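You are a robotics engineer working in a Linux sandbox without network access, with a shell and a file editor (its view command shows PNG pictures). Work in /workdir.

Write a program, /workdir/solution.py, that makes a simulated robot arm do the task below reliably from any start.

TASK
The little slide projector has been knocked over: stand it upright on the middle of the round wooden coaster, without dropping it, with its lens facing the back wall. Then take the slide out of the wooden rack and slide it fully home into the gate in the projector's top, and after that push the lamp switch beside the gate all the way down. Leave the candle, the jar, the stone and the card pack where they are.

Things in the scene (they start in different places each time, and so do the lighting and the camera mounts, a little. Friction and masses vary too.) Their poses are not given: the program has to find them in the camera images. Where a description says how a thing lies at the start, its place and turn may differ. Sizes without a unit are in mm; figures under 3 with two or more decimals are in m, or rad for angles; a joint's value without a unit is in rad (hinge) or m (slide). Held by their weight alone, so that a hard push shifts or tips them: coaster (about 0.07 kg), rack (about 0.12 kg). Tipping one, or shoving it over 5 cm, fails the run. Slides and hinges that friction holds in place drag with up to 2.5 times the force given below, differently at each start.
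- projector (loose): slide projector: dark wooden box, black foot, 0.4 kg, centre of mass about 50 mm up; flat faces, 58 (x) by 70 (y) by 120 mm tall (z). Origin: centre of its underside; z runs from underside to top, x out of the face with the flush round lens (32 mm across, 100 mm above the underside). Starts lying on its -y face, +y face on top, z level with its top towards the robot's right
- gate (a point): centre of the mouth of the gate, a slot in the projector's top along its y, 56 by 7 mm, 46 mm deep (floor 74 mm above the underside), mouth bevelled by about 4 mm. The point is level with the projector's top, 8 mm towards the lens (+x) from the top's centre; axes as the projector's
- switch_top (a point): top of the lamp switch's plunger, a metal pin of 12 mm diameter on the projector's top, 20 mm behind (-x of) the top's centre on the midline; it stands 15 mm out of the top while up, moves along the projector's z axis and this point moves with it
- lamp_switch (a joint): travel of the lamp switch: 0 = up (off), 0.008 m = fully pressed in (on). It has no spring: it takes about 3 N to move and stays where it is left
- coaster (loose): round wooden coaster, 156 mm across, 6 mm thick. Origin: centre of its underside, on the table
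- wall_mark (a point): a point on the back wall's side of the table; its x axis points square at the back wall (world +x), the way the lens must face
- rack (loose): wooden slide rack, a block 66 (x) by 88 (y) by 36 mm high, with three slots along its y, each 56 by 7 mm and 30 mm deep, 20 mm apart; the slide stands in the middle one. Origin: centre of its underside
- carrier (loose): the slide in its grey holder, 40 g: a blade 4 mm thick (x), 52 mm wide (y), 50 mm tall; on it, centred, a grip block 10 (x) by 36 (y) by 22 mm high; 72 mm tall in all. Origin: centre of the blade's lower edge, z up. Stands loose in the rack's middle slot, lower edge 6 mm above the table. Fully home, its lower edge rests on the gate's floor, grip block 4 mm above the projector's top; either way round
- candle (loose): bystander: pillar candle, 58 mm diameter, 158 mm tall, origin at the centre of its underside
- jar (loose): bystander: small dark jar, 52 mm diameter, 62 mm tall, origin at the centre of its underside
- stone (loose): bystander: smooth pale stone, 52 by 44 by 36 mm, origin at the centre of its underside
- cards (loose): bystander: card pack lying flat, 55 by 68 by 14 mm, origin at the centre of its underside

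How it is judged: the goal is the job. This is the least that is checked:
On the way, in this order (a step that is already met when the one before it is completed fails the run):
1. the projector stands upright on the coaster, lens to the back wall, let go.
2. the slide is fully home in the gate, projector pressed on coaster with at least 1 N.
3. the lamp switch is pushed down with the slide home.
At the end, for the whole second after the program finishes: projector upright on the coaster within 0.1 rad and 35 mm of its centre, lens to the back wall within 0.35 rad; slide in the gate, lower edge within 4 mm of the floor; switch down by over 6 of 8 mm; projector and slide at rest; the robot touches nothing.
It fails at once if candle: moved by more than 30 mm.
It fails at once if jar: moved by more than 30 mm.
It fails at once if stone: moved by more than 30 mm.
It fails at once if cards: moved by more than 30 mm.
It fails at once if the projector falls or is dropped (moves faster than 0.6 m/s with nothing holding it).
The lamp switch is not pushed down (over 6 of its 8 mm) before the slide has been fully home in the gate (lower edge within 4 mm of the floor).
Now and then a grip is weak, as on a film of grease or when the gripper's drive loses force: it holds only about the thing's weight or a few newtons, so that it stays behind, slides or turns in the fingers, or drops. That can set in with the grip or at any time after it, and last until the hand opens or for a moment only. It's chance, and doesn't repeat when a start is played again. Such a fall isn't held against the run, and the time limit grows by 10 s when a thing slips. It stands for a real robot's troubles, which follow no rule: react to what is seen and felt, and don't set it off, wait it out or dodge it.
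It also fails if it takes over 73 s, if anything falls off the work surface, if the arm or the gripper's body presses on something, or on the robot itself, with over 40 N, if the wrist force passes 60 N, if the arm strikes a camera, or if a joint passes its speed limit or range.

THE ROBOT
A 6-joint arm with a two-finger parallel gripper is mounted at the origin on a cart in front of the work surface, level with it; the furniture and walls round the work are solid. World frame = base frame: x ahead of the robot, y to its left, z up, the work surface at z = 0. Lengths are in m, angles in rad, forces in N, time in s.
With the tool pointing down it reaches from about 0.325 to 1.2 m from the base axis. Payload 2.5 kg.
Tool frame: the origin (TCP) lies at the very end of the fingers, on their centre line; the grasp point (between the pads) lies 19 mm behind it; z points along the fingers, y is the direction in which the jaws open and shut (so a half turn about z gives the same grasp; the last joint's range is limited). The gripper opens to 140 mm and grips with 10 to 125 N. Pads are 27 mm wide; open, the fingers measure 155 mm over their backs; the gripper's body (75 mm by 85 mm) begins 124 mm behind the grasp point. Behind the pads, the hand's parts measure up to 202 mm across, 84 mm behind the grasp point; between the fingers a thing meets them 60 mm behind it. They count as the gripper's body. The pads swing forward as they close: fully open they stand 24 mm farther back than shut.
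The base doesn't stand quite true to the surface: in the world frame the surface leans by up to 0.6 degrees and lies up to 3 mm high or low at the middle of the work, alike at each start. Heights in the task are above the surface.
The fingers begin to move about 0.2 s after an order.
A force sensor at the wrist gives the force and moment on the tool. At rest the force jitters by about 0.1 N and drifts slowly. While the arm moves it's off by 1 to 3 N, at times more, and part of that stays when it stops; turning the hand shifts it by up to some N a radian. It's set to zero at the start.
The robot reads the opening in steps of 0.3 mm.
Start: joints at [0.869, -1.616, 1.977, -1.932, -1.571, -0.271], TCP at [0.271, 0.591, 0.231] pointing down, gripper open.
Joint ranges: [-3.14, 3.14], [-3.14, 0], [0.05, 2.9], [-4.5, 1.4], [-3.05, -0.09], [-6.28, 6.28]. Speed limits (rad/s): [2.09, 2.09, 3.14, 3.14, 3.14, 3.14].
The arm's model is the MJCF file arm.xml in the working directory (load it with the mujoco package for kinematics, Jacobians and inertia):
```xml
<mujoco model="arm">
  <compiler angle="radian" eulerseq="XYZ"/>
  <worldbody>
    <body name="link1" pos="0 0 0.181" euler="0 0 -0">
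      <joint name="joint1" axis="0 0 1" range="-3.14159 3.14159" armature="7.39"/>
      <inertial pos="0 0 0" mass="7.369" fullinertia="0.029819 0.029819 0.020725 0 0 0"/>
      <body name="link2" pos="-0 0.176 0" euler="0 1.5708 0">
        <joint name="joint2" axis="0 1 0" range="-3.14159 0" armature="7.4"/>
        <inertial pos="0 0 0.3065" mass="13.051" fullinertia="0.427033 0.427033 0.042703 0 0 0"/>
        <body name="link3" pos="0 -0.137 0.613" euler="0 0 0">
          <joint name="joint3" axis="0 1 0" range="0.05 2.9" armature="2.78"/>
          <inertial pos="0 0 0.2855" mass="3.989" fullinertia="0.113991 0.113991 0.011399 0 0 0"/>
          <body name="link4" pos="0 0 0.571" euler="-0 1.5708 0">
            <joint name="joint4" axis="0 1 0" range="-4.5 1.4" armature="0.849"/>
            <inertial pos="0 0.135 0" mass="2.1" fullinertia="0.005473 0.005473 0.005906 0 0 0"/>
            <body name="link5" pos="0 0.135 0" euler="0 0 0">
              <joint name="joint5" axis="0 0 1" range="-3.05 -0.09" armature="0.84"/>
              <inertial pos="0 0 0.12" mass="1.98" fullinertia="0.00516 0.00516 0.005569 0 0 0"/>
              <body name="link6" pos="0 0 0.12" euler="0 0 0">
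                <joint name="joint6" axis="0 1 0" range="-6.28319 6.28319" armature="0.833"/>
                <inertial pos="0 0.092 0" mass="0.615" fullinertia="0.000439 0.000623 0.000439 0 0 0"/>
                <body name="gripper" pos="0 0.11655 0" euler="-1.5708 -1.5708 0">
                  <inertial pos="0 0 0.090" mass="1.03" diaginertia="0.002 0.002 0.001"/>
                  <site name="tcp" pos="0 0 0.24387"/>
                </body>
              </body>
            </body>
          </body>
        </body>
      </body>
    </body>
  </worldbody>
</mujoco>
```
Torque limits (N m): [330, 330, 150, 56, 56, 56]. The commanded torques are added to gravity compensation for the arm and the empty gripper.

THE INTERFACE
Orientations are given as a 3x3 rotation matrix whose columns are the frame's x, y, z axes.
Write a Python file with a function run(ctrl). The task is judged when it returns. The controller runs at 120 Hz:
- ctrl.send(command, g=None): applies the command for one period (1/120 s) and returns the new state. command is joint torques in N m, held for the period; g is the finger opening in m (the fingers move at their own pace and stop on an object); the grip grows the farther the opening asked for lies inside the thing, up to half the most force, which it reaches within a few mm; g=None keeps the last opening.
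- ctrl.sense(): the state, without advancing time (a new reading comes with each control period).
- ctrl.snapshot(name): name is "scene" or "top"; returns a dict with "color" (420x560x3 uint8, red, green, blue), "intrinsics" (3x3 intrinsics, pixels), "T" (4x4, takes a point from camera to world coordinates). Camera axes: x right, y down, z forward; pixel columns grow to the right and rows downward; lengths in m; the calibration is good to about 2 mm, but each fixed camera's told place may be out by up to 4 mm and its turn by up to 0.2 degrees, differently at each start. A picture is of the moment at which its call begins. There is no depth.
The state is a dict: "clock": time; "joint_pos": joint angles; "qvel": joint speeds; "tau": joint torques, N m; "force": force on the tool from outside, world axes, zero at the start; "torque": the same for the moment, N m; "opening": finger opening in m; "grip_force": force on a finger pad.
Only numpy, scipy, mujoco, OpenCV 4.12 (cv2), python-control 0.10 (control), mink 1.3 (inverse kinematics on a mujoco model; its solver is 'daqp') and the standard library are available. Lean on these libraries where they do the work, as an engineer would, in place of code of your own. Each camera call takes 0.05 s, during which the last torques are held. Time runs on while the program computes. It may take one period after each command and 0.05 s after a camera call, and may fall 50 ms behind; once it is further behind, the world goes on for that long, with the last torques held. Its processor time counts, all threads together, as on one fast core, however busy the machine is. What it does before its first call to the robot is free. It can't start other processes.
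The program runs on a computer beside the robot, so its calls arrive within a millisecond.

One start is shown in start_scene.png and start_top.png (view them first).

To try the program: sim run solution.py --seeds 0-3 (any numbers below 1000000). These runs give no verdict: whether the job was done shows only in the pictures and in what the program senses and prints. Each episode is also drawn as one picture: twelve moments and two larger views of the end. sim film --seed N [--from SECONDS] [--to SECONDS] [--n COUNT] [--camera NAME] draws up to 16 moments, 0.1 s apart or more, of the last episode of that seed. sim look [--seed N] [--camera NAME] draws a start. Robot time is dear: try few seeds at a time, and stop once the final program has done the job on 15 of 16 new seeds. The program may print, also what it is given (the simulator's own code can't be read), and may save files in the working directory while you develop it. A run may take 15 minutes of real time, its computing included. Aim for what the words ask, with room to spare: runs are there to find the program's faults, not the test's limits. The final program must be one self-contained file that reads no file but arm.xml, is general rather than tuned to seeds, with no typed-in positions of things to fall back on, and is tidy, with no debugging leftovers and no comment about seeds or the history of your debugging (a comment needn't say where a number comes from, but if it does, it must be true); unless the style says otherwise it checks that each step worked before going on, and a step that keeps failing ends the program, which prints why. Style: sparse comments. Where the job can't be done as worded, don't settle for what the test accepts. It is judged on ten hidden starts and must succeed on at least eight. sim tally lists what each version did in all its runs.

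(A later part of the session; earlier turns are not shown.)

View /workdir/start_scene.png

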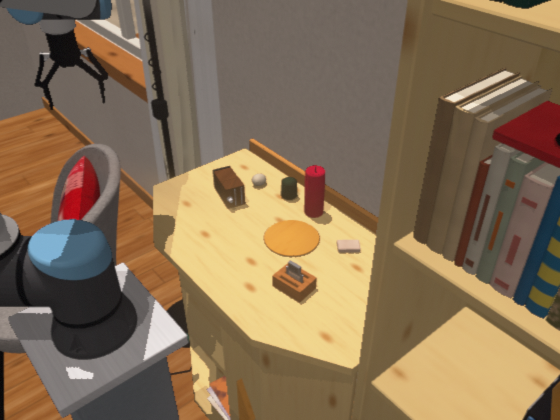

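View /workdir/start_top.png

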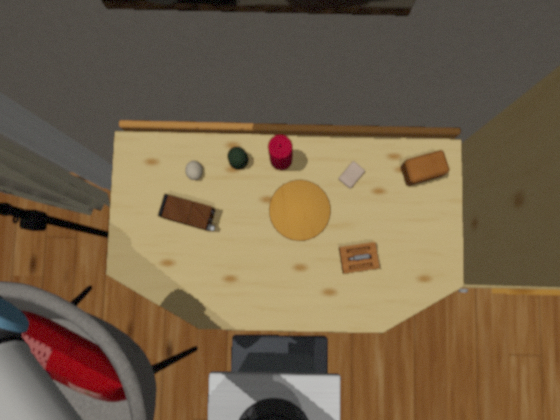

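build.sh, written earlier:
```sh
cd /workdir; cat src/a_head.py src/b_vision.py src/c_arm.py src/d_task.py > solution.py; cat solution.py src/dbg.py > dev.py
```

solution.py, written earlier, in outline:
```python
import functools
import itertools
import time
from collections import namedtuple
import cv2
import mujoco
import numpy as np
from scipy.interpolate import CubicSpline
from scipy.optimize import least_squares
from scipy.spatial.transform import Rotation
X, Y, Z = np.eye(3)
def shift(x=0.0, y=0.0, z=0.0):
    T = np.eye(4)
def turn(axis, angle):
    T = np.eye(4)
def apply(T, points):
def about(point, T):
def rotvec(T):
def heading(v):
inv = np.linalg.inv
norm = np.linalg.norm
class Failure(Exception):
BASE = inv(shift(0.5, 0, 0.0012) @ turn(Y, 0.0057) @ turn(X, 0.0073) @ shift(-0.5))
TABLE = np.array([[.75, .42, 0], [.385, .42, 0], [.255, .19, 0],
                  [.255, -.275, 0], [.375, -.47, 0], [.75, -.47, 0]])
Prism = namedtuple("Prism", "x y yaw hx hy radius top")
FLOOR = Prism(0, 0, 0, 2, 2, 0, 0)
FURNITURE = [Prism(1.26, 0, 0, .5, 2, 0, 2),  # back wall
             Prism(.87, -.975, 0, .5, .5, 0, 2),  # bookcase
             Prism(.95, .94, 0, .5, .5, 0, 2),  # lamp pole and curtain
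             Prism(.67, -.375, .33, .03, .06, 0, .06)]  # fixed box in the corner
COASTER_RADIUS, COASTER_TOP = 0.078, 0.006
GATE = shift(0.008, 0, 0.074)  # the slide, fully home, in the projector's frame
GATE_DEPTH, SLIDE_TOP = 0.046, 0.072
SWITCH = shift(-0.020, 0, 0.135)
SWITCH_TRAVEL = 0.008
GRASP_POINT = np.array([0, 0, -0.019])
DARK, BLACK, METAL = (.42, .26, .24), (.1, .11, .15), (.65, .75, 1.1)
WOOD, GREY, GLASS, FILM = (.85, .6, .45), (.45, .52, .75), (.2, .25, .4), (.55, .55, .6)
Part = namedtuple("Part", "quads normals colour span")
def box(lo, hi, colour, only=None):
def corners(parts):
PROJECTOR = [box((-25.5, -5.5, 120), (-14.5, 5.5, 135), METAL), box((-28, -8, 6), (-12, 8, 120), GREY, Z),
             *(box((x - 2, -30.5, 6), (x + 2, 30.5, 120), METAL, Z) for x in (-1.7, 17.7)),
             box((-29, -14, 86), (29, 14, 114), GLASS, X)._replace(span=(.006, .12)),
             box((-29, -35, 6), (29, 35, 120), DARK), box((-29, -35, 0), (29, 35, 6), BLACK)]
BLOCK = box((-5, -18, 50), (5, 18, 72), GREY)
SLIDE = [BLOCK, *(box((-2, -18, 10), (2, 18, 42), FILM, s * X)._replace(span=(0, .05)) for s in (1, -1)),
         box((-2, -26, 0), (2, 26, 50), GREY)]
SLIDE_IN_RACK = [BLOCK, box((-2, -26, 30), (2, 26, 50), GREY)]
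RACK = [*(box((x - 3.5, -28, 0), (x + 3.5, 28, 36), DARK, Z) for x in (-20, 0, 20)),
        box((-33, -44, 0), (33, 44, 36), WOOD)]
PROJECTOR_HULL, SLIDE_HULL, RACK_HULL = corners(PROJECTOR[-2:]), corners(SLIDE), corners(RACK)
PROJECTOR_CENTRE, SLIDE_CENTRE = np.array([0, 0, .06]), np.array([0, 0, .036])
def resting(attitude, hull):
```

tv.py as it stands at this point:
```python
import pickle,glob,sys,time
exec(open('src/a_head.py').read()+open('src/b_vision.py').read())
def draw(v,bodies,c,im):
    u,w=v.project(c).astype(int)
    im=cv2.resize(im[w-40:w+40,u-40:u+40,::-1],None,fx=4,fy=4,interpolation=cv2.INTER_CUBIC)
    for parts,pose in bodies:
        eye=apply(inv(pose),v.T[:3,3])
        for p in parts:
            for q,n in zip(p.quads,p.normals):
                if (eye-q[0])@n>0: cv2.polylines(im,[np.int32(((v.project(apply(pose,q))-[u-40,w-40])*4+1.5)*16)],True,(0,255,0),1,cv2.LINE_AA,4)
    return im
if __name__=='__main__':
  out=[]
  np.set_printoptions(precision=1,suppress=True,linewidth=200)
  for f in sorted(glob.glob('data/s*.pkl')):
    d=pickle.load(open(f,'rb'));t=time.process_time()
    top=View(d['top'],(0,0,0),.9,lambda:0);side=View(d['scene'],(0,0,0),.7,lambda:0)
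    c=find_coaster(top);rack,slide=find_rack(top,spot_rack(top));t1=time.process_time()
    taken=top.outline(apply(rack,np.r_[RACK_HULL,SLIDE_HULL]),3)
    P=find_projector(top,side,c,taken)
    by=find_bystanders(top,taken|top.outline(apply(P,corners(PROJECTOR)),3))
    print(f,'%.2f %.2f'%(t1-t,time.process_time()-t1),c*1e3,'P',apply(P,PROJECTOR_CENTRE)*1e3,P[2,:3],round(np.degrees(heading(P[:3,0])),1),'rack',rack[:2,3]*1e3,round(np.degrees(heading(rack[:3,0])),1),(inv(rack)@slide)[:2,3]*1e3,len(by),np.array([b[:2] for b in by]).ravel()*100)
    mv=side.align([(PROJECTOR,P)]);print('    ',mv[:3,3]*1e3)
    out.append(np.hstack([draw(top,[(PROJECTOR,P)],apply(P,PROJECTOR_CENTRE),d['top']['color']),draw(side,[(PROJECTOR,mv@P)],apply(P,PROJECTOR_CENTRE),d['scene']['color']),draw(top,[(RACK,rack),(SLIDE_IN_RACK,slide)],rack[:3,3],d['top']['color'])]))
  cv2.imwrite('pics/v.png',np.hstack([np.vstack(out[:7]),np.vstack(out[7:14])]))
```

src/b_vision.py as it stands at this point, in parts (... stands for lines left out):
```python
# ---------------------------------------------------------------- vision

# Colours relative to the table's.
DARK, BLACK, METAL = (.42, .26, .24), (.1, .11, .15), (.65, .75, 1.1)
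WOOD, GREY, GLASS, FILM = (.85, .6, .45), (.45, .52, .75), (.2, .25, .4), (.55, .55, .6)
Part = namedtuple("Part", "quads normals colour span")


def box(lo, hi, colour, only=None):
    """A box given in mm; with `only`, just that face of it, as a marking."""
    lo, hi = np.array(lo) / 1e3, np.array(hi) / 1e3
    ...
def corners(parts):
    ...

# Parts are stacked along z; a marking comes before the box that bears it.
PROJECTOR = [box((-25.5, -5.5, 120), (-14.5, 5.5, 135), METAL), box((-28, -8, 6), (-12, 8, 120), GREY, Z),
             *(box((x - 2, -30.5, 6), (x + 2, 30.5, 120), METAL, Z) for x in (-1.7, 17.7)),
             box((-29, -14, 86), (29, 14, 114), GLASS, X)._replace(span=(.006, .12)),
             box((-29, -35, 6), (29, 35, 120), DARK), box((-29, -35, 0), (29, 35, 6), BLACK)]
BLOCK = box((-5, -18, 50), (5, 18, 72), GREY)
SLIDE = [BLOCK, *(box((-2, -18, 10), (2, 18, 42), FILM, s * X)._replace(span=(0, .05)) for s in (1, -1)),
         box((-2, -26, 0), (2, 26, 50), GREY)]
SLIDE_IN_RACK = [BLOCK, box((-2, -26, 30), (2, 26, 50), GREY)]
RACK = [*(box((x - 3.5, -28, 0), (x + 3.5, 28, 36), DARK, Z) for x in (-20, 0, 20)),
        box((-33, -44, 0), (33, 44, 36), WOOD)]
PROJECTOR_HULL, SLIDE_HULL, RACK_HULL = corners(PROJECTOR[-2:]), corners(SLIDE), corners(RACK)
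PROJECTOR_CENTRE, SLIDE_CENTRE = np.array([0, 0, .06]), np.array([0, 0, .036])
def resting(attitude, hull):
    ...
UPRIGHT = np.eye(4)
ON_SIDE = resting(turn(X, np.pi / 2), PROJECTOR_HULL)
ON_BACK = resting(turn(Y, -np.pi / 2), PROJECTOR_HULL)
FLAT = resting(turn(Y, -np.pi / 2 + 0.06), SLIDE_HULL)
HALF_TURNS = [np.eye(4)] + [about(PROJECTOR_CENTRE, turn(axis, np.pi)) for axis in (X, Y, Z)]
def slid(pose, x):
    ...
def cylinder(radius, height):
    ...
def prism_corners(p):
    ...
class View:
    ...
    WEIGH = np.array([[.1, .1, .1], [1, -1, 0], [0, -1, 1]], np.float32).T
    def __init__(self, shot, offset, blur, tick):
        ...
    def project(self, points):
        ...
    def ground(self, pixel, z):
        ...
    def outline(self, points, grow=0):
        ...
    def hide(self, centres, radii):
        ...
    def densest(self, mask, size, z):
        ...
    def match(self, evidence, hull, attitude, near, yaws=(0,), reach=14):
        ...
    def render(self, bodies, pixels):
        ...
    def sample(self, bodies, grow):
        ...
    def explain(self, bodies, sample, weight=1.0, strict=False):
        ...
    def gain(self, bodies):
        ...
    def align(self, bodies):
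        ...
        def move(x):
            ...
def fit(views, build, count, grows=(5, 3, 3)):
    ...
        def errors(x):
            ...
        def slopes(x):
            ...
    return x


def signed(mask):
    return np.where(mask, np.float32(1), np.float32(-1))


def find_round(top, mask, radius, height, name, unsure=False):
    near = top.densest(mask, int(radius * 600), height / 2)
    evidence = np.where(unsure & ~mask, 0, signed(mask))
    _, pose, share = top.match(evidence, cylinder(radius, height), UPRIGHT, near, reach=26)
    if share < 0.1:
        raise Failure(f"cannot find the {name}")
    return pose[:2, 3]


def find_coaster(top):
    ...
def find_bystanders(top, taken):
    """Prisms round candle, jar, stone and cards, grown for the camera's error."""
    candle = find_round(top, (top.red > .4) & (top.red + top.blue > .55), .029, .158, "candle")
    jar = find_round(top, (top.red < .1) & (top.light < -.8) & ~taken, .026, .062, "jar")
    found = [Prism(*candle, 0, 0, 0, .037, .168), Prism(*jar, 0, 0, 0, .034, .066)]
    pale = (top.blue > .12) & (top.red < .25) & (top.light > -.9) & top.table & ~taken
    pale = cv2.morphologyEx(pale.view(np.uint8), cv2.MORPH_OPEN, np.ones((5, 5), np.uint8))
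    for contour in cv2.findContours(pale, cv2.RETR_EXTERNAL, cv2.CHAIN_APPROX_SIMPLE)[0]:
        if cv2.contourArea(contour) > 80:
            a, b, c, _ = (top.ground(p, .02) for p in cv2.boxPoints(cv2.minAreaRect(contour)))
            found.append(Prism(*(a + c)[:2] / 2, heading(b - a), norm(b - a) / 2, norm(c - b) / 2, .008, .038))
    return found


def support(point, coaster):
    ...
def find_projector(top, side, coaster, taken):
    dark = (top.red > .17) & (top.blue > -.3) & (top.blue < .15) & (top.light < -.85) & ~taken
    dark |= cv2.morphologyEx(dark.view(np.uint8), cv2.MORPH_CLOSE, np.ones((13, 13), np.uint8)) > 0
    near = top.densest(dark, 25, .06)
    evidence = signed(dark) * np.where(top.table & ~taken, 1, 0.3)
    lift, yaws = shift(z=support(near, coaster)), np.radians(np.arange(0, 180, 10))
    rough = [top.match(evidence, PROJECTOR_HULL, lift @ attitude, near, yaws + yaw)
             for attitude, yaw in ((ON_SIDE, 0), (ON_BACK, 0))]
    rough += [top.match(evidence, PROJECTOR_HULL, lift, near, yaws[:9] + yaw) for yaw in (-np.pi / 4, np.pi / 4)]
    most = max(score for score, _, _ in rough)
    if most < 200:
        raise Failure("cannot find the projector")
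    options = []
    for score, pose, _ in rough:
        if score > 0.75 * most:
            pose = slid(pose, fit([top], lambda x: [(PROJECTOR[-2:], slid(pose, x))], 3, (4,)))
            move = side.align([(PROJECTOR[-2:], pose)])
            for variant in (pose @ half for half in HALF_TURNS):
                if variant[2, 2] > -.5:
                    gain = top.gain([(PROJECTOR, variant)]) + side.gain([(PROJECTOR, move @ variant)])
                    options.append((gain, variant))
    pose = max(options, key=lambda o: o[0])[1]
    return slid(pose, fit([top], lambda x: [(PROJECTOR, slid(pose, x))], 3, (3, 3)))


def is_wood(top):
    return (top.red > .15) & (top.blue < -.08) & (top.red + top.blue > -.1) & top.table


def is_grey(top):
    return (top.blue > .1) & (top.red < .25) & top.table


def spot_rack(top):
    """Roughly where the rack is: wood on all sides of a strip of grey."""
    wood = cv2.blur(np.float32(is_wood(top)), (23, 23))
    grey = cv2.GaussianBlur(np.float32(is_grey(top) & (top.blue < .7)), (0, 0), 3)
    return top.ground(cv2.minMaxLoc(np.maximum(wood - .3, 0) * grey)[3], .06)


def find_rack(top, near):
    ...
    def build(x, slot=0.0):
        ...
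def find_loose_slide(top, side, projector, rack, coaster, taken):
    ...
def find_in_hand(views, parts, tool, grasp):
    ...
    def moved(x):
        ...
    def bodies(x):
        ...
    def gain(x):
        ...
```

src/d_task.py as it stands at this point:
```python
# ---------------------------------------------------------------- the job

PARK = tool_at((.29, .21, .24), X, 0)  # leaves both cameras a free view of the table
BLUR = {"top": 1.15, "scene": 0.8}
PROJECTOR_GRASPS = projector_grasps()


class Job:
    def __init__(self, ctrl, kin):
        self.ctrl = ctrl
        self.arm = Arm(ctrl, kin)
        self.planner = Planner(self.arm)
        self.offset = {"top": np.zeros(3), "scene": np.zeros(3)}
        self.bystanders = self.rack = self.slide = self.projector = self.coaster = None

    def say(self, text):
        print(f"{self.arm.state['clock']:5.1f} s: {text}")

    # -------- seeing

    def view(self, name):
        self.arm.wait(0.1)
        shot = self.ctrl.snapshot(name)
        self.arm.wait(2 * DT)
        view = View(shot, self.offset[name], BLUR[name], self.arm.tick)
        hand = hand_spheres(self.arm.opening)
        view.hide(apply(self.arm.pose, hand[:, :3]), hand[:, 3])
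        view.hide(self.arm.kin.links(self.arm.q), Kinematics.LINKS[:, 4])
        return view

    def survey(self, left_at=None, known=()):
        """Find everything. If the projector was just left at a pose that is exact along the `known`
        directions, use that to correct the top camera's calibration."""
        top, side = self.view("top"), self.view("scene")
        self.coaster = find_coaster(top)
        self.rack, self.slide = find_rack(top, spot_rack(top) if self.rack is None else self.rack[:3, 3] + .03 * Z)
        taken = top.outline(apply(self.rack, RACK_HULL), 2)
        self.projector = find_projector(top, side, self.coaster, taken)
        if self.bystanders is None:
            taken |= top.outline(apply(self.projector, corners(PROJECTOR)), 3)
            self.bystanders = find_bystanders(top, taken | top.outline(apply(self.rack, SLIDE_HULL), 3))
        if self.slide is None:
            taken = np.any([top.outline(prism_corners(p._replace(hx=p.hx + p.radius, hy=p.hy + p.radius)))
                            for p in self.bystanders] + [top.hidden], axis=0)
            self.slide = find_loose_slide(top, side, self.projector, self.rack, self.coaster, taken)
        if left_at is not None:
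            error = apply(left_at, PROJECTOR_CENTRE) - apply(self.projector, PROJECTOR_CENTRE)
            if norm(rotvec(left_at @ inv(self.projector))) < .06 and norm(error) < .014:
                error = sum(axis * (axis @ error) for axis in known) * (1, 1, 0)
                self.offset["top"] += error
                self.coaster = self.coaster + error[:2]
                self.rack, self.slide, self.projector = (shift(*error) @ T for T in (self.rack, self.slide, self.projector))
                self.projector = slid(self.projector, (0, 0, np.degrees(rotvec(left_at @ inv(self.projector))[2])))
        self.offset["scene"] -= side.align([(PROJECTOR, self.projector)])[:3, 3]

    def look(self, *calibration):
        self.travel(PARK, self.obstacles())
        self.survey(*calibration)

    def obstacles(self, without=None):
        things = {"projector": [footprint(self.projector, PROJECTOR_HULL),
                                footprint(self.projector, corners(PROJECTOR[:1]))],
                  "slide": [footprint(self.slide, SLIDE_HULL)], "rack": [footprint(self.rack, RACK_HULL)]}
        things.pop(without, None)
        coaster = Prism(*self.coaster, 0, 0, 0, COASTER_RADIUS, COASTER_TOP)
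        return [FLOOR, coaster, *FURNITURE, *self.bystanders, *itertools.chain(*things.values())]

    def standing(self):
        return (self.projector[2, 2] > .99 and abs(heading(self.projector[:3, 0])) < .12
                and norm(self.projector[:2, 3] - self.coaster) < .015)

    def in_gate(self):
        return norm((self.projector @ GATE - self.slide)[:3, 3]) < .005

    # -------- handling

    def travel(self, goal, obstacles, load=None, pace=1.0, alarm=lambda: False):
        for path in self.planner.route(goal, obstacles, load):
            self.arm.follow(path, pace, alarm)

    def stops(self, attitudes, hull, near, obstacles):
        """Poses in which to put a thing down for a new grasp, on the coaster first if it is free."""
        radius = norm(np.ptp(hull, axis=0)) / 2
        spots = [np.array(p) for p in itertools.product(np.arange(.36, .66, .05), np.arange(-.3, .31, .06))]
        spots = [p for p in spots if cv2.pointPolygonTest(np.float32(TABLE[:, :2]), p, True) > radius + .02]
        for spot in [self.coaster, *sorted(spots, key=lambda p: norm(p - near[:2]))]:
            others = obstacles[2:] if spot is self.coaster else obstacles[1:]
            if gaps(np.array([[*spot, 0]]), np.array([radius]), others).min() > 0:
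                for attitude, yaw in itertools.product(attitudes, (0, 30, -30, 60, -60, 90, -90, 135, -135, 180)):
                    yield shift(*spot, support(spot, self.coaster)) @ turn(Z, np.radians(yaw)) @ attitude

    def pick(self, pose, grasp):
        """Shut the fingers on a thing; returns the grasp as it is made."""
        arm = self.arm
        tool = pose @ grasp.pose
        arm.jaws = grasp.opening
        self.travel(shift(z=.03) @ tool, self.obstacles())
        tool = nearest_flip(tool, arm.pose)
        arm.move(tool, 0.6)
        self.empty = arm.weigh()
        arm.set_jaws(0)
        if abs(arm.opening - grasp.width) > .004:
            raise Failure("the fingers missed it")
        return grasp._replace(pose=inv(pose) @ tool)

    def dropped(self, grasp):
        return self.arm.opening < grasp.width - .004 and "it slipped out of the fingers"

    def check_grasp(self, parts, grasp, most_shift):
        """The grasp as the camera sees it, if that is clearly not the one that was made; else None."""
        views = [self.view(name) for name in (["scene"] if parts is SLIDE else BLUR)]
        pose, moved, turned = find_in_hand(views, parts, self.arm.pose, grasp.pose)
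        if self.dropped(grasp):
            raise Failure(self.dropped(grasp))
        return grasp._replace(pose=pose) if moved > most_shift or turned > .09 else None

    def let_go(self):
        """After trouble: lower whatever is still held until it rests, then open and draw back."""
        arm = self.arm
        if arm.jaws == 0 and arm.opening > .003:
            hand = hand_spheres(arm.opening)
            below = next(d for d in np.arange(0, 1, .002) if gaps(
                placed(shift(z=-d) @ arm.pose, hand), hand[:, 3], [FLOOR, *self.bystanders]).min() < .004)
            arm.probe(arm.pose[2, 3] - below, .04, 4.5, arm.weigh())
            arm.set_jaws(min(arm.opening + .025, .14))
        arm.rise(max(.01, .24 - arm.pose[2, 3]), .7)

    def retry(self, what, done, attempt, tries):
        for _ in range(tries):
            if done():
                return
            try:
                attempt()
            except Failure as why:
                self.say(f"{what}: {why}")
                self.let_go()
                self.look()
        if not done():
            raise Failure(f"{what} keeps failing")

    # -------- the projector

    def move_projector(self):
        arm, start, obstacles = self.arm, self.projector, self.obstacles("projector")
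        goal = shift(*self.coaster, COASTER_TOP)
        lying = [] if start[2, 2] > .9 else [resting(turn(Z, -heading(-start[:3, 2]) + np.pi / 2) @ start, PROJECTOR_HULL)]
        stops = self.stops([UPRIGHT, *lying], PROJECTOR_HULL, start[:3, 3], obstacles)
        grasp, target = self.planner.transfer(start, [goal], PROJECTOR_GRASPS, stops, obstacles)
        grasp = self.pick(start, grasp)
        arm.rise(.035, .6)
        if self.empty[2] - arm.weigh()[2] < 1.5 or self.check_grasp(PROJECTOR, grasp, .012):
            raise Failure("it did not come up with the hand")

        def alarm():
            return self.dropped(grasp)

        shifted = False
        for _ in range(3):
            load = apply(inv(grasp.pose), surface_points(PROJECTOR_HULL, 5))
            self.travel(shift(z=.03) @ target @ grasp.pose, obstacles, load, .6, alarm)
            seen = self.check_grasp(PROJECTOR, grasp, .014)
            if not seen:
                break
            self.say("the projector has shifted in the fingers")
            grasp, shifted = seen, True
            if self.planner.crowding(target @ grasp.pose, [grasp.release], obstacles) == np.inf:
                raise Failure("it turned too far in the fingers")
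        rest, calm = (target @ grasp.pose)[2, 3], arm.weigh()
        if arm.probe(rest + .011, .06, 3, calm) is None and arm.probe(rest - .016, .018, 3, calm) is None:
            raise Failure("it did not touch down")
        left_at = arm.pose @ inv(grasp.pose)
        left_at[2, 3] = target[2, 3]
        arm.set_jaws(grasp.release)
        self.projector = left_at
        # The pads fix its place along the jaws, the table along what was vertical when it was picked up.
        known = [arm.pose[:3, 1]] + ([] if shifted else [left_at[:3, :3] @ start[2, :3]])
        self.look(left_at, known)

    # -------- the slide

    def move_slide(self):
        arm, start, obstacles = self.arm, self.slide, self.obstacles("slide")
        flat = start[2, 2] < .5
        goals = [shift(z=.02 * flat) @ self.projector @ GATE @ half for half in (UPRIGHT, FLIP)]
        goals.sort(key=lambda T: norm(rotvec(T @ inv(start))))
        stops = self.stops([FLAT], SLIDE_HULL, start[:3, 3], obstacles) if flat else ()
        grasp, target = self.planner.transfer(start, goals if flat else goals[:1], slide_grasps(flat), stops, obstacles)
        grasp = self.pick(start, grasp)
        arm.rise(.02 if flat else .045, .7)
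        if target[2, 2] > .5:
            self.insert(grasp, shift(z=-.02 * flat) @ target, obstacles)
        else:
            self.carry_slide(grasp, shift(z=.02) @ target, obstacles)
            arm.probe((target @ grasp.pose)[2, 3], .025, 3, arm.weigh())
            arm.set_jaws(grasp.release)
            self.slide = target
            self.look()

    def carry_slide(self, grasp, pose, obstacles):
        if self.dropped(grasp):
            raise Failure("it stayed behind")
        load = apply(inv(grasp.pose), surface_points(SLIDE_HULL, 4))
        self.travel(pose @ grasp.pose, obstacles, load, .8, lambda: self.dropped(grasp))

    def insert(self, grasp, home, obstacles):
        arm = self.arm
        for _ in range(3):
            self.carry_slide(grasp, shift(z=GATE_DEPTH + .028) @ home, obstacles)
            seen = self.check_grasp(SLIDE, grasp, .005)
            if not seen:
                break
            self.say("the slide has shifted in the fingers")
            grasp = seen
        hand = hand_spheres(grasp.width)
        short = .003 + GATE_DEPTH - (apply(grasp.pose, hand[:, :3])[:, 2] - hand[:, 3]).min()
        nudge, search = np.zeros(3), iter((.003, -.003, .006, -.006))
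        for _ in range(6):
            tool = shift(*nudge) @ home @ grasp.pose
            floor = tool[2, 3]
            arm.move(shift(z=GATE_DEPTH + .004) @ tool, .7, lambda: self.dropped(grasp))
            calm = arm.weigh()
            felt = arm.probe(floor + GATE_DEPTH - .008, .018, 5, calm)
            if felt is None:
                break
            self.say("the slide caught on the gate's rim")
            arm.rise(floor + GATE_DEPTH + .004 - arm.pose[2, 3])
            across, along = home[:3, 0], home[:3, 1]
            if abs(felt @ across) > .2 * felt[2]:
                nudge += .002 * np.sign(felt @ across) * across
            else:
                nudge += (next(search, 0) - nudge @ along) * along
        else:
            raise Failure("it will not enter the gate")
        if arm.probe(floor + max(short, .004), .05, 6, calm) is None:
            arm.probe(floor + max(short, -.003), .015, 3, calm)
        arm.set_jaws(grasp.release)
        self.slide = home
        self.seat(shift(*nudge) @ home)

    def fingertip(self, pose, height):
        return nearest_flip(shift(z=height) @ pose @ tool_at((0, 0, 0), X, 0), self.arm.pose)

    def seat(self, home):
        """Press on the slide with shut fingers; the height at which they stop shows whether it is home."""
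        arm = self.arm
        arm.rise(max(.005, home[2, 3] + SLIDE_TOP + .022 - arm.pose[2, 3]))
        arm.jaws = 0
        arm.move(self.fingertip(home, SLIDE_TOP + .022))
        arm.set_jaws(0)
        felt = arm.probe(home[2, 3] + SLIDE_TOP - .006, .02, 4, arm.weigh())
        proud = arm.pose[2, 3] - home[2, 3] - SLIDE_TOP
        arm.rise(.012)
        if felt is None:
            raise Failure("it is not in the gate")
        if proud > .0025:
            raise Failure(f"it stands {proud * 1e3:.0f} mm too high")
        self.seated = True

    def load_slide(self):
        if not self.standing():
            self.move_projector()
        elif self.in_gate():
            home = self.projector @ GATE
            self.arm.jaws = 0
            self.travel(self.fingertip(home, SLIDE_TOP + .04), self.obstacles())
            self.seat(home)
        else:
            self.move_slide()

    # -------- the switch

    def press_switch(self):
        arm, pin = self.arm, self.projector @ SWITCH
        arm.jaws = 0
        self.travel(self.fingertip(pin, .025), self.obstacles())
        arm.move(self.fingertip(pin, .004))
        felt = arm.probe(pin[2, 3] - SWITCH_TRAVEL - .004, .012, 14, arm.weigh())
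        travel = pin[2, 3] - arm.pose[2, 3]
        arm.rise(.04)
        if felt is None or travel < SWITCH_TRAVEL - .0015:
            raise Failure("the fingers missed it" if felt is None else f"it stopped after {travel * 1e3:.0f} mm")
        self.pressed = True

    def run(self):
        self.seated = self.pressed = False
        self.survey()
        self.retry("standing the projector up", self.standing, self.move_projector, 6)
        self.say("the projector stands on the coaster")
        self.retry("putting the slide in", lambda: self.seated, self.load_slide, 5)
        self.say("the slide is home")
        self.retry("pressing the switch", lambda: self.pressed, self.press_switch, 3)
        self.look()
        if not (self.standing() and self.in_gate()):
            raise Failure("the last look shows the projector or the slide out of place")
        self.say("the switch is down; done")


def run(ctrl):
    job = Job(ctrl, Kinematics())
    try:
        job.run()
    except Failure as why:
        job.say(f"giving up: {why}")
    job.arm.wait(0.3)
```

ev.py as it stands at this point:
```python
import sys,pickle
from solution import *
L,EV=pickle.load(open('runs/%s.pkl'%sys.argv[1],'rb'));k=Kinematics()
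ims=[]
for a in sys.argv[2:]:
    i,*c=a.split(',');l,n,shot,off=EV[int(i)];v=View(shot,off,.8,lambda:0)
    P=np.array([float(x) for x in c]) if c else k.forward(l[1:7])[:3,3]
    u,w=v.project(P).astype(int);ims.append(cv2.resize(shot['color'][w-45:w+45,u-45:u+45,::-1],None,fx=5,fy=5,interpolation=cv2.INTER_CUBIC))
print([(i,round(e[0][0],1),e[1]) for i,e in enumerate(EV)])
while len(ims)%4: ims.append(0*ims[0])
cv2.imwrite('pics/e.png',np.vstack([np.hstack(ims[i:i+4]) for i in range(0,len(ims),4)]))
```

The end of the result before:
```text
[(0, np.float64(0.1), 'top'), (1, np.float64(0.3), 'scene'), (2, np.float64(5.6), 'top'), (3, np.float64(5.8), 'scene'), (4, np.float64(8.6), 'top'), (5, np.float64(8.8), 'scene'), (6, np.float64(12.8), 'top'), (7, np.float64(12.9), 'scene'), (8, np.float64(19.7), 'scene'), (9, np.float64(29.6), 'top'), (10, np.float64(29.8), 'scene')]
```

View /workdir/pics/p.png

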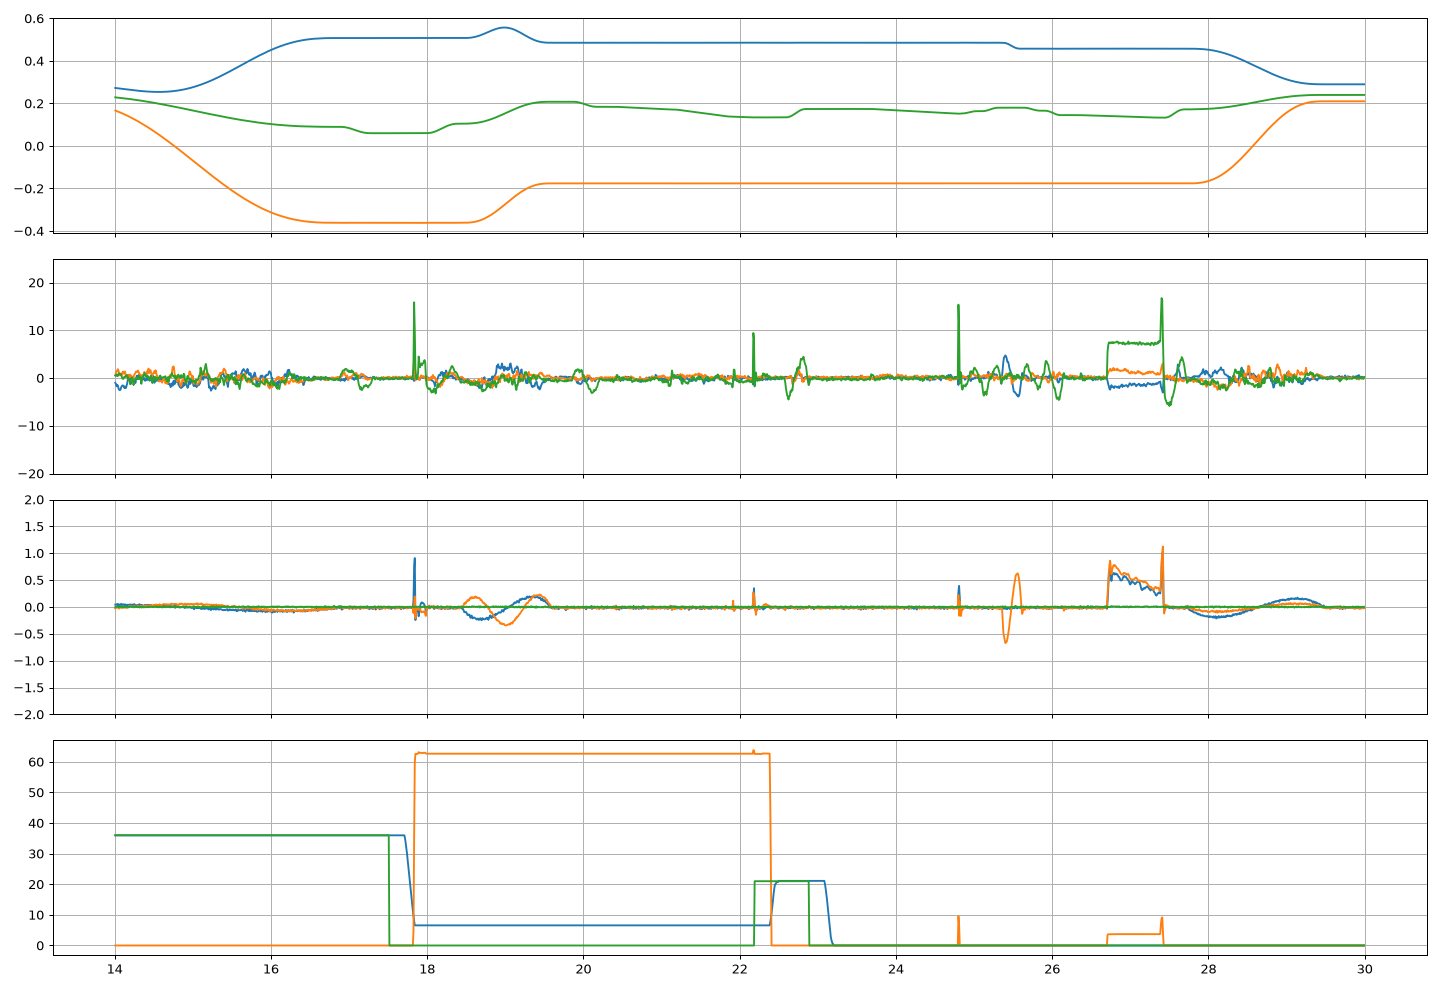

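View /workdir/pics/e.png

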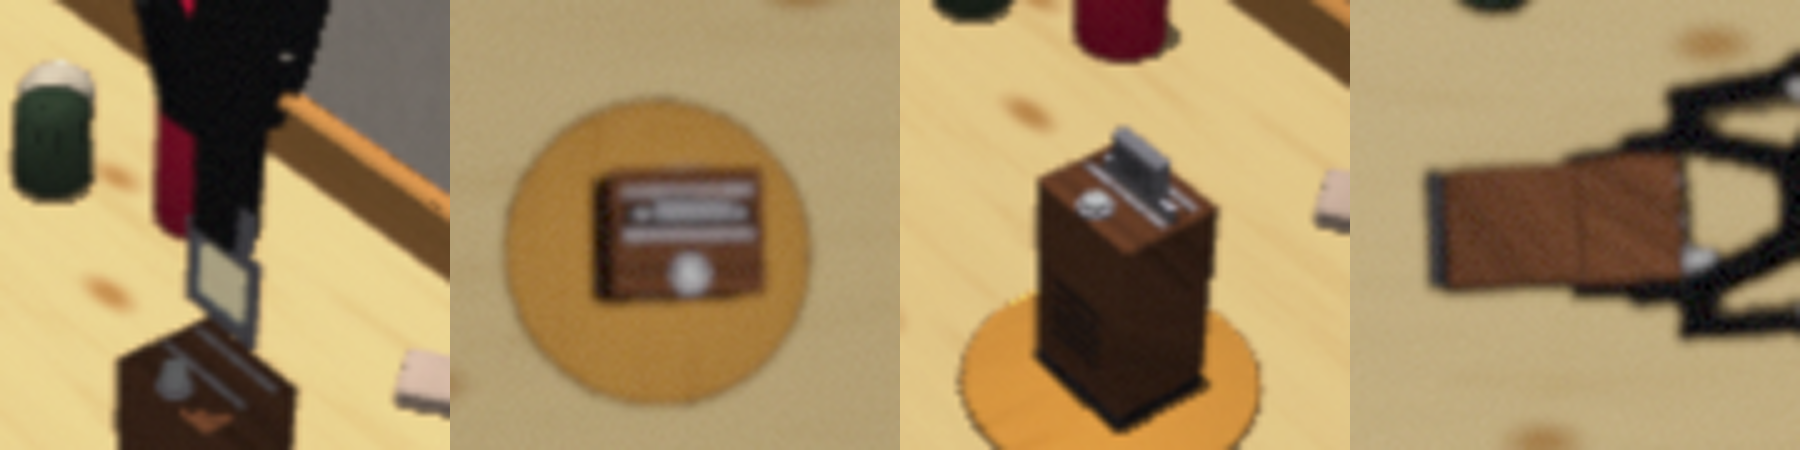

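```bash
cd /workdir; python - <<'E'
s=open('src/b_vision.py').read()
s=s.replace("(.55, .55, .6)","(.8, .85, 1.)")
s=s.replace("box((-2, -18, 10), (2, 18, 42), FILM","box((-2, -18, 8), (2, 18, 42), FILM")
a=s.index("    dark = (top.red > .17)");b=s.index("    near = top.densest(dark")
s=s[:a]+"""    taken = taken | grown(cv2.erode(is_candle(top).view(np.uint8), np.ones((7, 7), np.uint8)), 15)
    dark = (top.red > .17) & (top.blue > -.3) & (top.blue < .15) & (top.light < -.85) & ~taken
    dark |= grown(dark & top.table, 19) & (top.red + top.blue > .11) & (top.light < -.15) & ~taken  # its fittings
    dark = cv2.morphologyEx(dark.view(np.uint8), cv2.MORPH_CLOSE, np.ones((7, 7), np.uint8)) > 0
"""+s[b:]
s=s.replace("find_round(top, (top.red > .4) & (top.red + top.blue > .55),","find_round(top, is_candle(top),")
a=s.index("def is_wood");b=s.index("def spot_rack")
cl=s[a:b];s=s[:a]+s[b:]
s=s.replace("def find_round(",'''def grown(mask, size):
    return cv2.dilate(mask.view(np.uint8), np.ones((size, size), np.uint8)) > 0


def is_candle(top):
    return (top.red > .4) & (top.red + top.blue > .55)


'''+cl+"def find_round(")
open('src/b_vision.py','w').write(s)
s=open('src/d_task.py').read()
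s=s.replace('''        if abs(arm.opening - grasp.width) > .004:
            raise Failure("the fingers missed it")
        return grasp._replace(pose=inv(pose) @ tool)

    def dropped(self, grasp):
        return self.arm.opening < grasp.width - .004 and "it slipped out of the fingers"
''','''        if self.dropped(grasp) or arm.opening > grasp.width + .005:
            raise Failure("the fingers missed it")
        return grasp._replace(pose=inv(pose) @ tool)

    def dropped(self, grasp):
        return self.arm.opening < grasp.width - .007 and "it slipped out of the fingers"
''')
open('src/d_task.py','w').write(s)
E
sh build.sh; cat > rv.py <<'E'
# replay every parked look of every saved run through the detectors
import sys,pickle,glob
from solution import *
np.set_printoptions(precision=1,suppress=True,linewidth=220)
k=Kinematics()
for f in (['runs/%s.pkl'%t for t in sys.argv[1:]] or sorted(glob.glob('runs/*.pkl'))):
    L,EV=pickle.load(open(f,'rb'));j=Job.__new__(Job);j.offset={'top':np.zeros(3),'scene':np.zeros(3)};j.bystanders=j.rack=j.slide=j.projector=j.coaster=None
    for i,(l,n,shot,off) in enumerate(EV[:-1]):
        T=k.forward(l[1:7])
        if n=='top' and T[0,3]<.3 and T[2,3]>.2:
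            def view(name):
                e=EV[i+(name=='scene')];v=View(e[2],e[3],BLUR[name],lambda:0);h=hand_spheres(l[13]);v.hide(apply(T,h[:,:3]),h[:,3]);v.hide(k.links(l[1:7]),k.LINKS[:,4]);return v
            j.view=view
            try: j.survey();print(f,i,'%.1f'%l[0],'P',j.projector[:3,3]*1e3,np.degrees(rotvec(j.projector)),'S',j.slide[:3,3]*1e3,np.degrees(rotvec(j.slide)),'C',j.coaster*1e3,len(j.bystanders),'gate' if j.in_gate() else '')
            except Failure as e: print(f,i,l[0],'FAIL',e)
E
python rv.py; OMP_NUM_THREADS=1 python offl.py | cut -c1-70; sim run dev.py --seeds 0-2;sim run dev.py --seeds 4
```

```text
runs/0913.pkl 0 0.1 P [479.8 156.1  35. ] [90.  2.  2.] S [ 508.4 -364.4    6. ] [ 0.   0.  -1.3] C [ 477.4 -176. ] 4 
runs/0913.pkl 6 12.8 P [ 478.3 -179.1    6. ] [0.  0.  0.3] S [ 508.4 -364.4    6. ] [ 0.   0.  -1.3] C [ 477.4 -176. ] 4 
runs/0913.pkl 9 29.6 P [ 477.7 -176.1    6. ] [0.  0.  0.5] S [ 485.7 -176.    80. ] [0.  0.  0.5] C [ 479.1 -175.5] 4 gate
data/s000.pkl 0.5 0.5 4.1 lean 45 [  0.  -13.4  66.6] direct [0.4 0. ]
data/s001.pkl 0.5 0.5 4.2 lean 62 [  0.  -16.8  71.1] direct [0. 0.] [
data/s002.pkl 0.5 0.5 6.2 lean 20 [ 0.  -6.3 62.7] direct [1.3 0.1] [a
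data/s003.pkl 0.5 0.5 4.6 lean 45 [  0.  -13.4  66.6] direct [0. 0.] [
data/s004.pkl 0.5 0.6 4.0 lean 62 [  0.  -16.8  71.1] (array([ 592.6, 
data/s005.pkl 0.6 0.6 4.0 lean 54 [  0.  -11.6  46.6] direct [0.4 0. ]
data/s006.pkl 0.5 0.6 5.0 lean 45 [  0.  -13.4  66.6] direct [0. 0.] [
data/s007.pkl 0.6 0.6 5.0 lean 28 [ 0.  -8.9 63.2] direct [0. 0.] [arr
data/s008.pkl 0.5 0.5 4.3 lean 45 [  0.  -13.4  66.6] direct [0. 0.] [
data/s009.pkl 0.5 0.6 3.9 lean 70 [  0.  -17.9  48.5] direct [0.6 0. ]
data/s010.pkl 0.5 0.6 4.1 lean 54 [  0.  -15.4  68.8] direct [0.1 0. ]
data/s011.pkl 0.5 0.6 4.3 lean 45 [  0.  -13.4  66.6] direct [0. 0.] [
data/s012.pkl 0.5 0.5 5.3 lean 28 [ 0.  -8.9 63.2] direct [0. 0.] [arr
data/s013.pkl 0.5 0.5 4.8 lean 45 [  0.  -13.4  66.6] direct [0. 0.] [
seed 0: ran (50.36 s)
  peaks (forces smoothed over 0.04 s; joint_speed as a share of its limit): {'wrist_N': 6.27, 'joint_speed': 0.63}
  printed:
       0.6 survey P [583.9 315.6  35. ] r[ 88.6 -18.8 -18.8] S [ 524.6 -344.4    6. ] r[ 0.   0.  11.8] C [518.  -81.9] off [0. 0. 0.] [ 2.  -2.1 -0.6]
       0.6 transfer lean 45 tcp [  0.  -13.4  66.6] w 0.058 -> [518.  -81.9   6. ] r[0. 0. 0.]
       5.5 find_in_hand 7.6mm 3.9deg [-1.4 -3.1  1.5] r[-3.5  1.6 -0. ]
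       8.5 find_in_hand 3.7mm 3.0deg [ 0.  -6.7  2.7] r[-3. -0. -0.]
       9.2 probe None left 0.0
       9.7 probe [-1.8 -0.4  8.8] left 18.2
       12.4 survey P [518. -82.   6.] r[ 0.  0. -0.] S [ 521.8 -340.3    6. ] r[ 0.   0.  11.7] C [515.3 -75.3] off [-2.7  4.1  0. ] [-2.2  1.4 -0.3]
     12.4 s: the projector stands on the coaster
       12.4 transfer lean 0 tcp [ 0.  0. 54.] w 0.010 -> [526. -82.  80.] r[ 0.  0. -0.]
       17.8 find_in_hand 30.9mm 21.5deg [  0.   20.9 -25.2] r[21.5 -0.  -0. ]
     17.8 s: the slide has shifted in the fingers
       19.3 find_in_hand 8.3mm 3.2deg [-0.  -2.8 -0.3] r[ 3.2 -0.   0. ]
     19.3 s: the slide has shifted in the fingers
       19.9 find_in_hand 2.0mm 1.8deg [-0.  -3.3 -1.2] r[-1.8  0.   0. ]
       21.2 probe None left 0.0
       22.0 probe None left 0.0
       22.1 probe [-0.1  1.1  3.1] left 4.6
       23.9 probe [-0.   0.9  4.2] left 27.8
     24.1 s: putting the slide in: it stands 22 mm too high
       24.7 probe [-1.2  2.6  7.2] left 170.7
       27.6 survey P [517.6 -81.2   6. ] r[0.  0.  0.5] S [525.6 -81.1  80. ] r[0.  0.  0.5] C [515.3 -75.3] off [-2.7  4.1  0. ] [-2.7  1.8 -0.4]
       30.1 probe [-0.4  0.4  4.4] left 27.4
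     30.4 s: putting the slide in: it stands 21 mm too high
       32.9 survey P [517.3 -81.2   6. ] r[0.  0.  1.8] S [525.3 -81.   80. ] r[0.  0.  1.8] C [515.3 -75.3] off [-2.7  4.1  0. ] [-3.   2.  -0.5]
       35.4 probe [-0.  -0.1  4.4] left 26.9
     35.7 s: putting the slide in: it stands 21 mm too high
       38.2 survey P [517.6 -81.3   6. ] r[0.  0.  0.5] S [525.6 -81.2  80. ] r[0.  0.  0.5] C [515.3 -75.3] off [-2.7  4.1  0. ] [-2.9  1.9 -0.4]
       40.7 probe [-0.1  0.4  4.6] left 26.2
     41.0 s: putting the slide in: it stands 20 mm too high
       43.5 survey P [517.6 -81.3   6. ] r[0.  0.  0.2] S [525.6 -81.2  80. ] r[0.  0.  0.2] C [515.3 -75.3] off [-2.7  4.1  0. ] [-2.8  1.9 -0.4]
       46.0 probe [-0.   0.6  4.3] left 25.8
     46.3 s: putting the slide in: it stands 20 mm too high
       48.8 survey P [517.5 -81.2   6. ] r[0.  0.  0.6] S [525.5 -81.1  80. ] r[0.  0.  0.6] C [515.3 -75.3] off [-2.7  4.1  0. ] [-2.9  1.9 -0.4]
     48.8 s: giving up: putting the slide in keeps failing
    tag 8550 late []
seed 1: ran (28.69 s)
  peaks (forces smoothed over 0.04 s; joint_speed as a share of its limit): {'wrist_N': 18.05, 'joint_speed': 0.64}
  printed:
       0.6 survey P [536.6 293.2  35. ] r[87.2 26.3 26.3] S [ 363.6 -289.8    6. ] r[0.  0.  3.7] C [ 523.  -141.5] off [0. 0. 0.] [-4.9  2.6 -1.5]
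       0.6 transfer lean 62 tcp [  0.  -16.8  71.1] w 0.058 -> [ 523.  -141.5    6. ] r[0. 0. 0.]
       5.6 find_in_hand 1.4mm 1.6deg [ 0.8 -1.2 -2.7] r[-1.3 -0.9  0. ]
       9.0 find_in_hand 5.9mm 1.3deg [0.  7.7 0.7] r[ 1.3 -0.  -0. ]
       9.7 probe None left 0.0
       10.6 probe [0.  2.5 9.1] left 11.2
       13.8 survey P [ 523.  -141.5    6. ] r[0. 0. 0.] S [ 365.5 -295.3    6. ] r[0.  0.  3.5] C [ 524.9 -144.5] off [ 1.9 -5.4  0. ] [-2.   0.1 -1.6]
     13.8 s: the projector stands on the coaster
       13.8 transfer lean 0 tcp [ 0.  0. 54.] w 0.010 -> [ 531.  -141.5   80. ] r[0. 0. 0.]
       20.2 find_in_hand 25.0mm 0.4deg [  0.   -1.2 -24.9] r[ 0.4  0.  -0. ]
     20.2 s: the slide has shifted in the fingers
       21.2 find_in_hand 6.0mm 4.6deg [-0.   1.8  0.3] r[ 4.6  0.  -0. ]
     21.2 s: the slide has shifted in the fingers
       21.8 find_in_hand 29.1mm 50.6deg [-0.  74.6  0.6] r[50.6  0.  -0. ]
     21.8 s: the slide has shifted in the fingers
       23.9 probe None left 0.0
       24.7 probe None left 0.0
       25.2 probe None left 0.0
     26.8 s: putting the slide in: the hand met something
     27.1 s: giving up: the hand met something
    tag 0782 late []
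seed 2: stopped at 31.66 s: the arm or the gripper's body pressed on something with over 40 N (arm forearm on wall_back_1_c0) (31.66 s)
  peaks (forces smoothed over 0.04 s; joint_speed as a share of its limit): {'wrist_N': 5.78, 'joint_speed': 0.64}
  printed:
       0.6 survey P [502.9 189.7  35. ] r[ 88.2 -21.2 -21.2] S [ 470.4 -227.8    6. ] r[ 0.   0.  10.1] C [630.6 -39.4] off [0. 0. 0.] [ 3.9 -2.4  0.8]
       0.6 transfer lean 20 tcp [ 0.  -6.3 62.7] w 0.058 -> [630.6 -39.4   6. ] r[0. 0. 0.]
       7.6 find_in_hand 3.6mm 2.5deg [0.9 1.8 0.7] r[ 2.3 -1.2 -0. ]
       13.8 find_in_hand 5.0mm 0.7deg [-0.   3.2  4.5] r[ 0.7 -0.   0. ]
       14.5 probe None left 0.0
       15.1 probe [-5.1  3.5 14.4] left 16.0
       18.6 survey P [630.7 -39.5   6. ] r[ 0.  0. -0.] S [ 466.9 -228.6    6. ] r[ 0.   0.  10.2] C [627.2 -40.2] off [-3.5 -0.8  0. ] [ 2.1 -3.6 -2. ]
     18.6 s: the projector stands on the coaster
       18.6 transfer lean 0 tcp [ 0.  0. 54.] w 0.010 -> [638.7 -39.5  80. ] r[ 0.  0. -0.]
       24.4 find_in_hand 45.0mm 98.4deg [ 0.  73.2 38.7] r[98.4 -0.   0. ]
     24.4 s: the slide has shifted in the fingers
    tag 5457 late []
seed 0 drawn, picture: /workdir/pics/film_20_0.png
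seed 1 drawn, picture: /workdir/pics/film_20_1.png
seed 2 drawn, picture: /workdir/pics/film_20_2.png
3 run
seed 4: ran (56.13 s)
  peaks (forces smoothed over 0.04 s; joint_speed as a share of its limit): {'wrist_N': 10.02, 'joint_speed': 0.64}
  printed:
       0.6 survey P [614.9 227.5  35. ] r[ 88.5 -19.5 -19.5] S [ 444.3 -351.2    6. ] r[ 0.   0.  12.9] C [ 592.6 -165.9] off [0. 0. 0.] [ 1.2 -0.7  0.3]
       0.6 transfer lean 62 tcp [  0.  -16.8  71.1] w 0.058 -> [ 592.6 -165.9    6. ] r[ 0.  0. 60.]
       5.5 find_in_hand 3.3mm 2.0deg [ 0.5  1.1 -5.8] r[-1.8  0.8 -0. ]
       13.0 find_in_hand 4.2mm 0.3deg [-2.3  1.3 -3. ] r[-0.1 -0.2 -0. ]
       13.7 probe None left -0.0
       13.7 probe [0.1 1.1 3.7] left 27.0
       19.0 survey P [ 584.6 -160.     6. ] r[ 0.   0.  55.1] S [ 444.3 -351.2    6. ] r[ 0.   0.  12.9] C [ 592.6 -165.9] off [0. 0. 0.] [-1.   0.  -0.9]
       19.1 transfer lean 0 tcp [ 0.  0. 63.] w 0.058 -> [ 592.6 -165.9    6. ] r[0. 0. 0.]
       23.4 find_in_hand 0.8mm 0.1deg [ 0.5 -0.3  0.3] r[0.1 0.1 0. ]
       25.5 find_in_hand 4.7mm 0.7deg [-0.   0.9 -4.7] r[ 0.7 -0.  -0. ]
       26.1 probe None left 0.0
       26.8 probe [-5.3  4.3 22.5] left 16.3
       30.0 survey P [ 592.6 -169.5    6. ] r[0. 0. 0.] S [ 449.4 -351.2    6. ] r[ 0.  0. 13.] C [ 600.1 -168.5] off [5.1 0.  0. ] [ 2.2 -0.7  1.1]
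     30.0 s: the projector stands on the coaster
       30.0 transfer lean 0 tcp [ 0.  0. 54.] w 0.010 -> [ 600.6 -169.5   80. ] r[0. 0. 0.]
     34.1 s: putting the slide in: it stayed behind
       38.1 survey P [ 592.6 -169.5    6. ] r[ 0.   0.  -0.3] S [ 449.7 -351.1    6. ] r[ 0.   0.  12.9] C [ 597.7 -165.9] off [5.1 0.  0. ] [ 2.3 -0.9  1.1]
       38.1 transfer lean 0 tcp [ 0.  0. 54.] w 0.010 -> [ 600.6 -169.6   80. ] r[ 0.   0.  -0.3]
       44.3 find_in_hand 2.4mm 0.2deg [-0.  -2.   1.7] r[-0.2  0.   0. ]
       45.6 probe None left 0.0
       46.4 probe None left 0.0
       46.6 probe [-1.5  1.2 10.3] left 3.2
       49.3 probe [-1.7  1.2 11.1] left 5.8
     49.5 s: the slide is home
       51.9 probe [-2.4  1.7 16. ] left 3.7
       54.5 survey P [ 592.7 -169.7    6. ] r[ 0.   0.  -0.4] S [ 600.7 -169.8   80. ] r[ 0.   0.  -0.4] C [ 597.7 -165.9] off [5.1 0.  0. ] [ 2.1 -0.8  0.9]
     54.5 s: the switch is down; done
    tag 2547 late []
seed 4 drawn, picture: /workdir/pics/film_21_4.png
1 run
```

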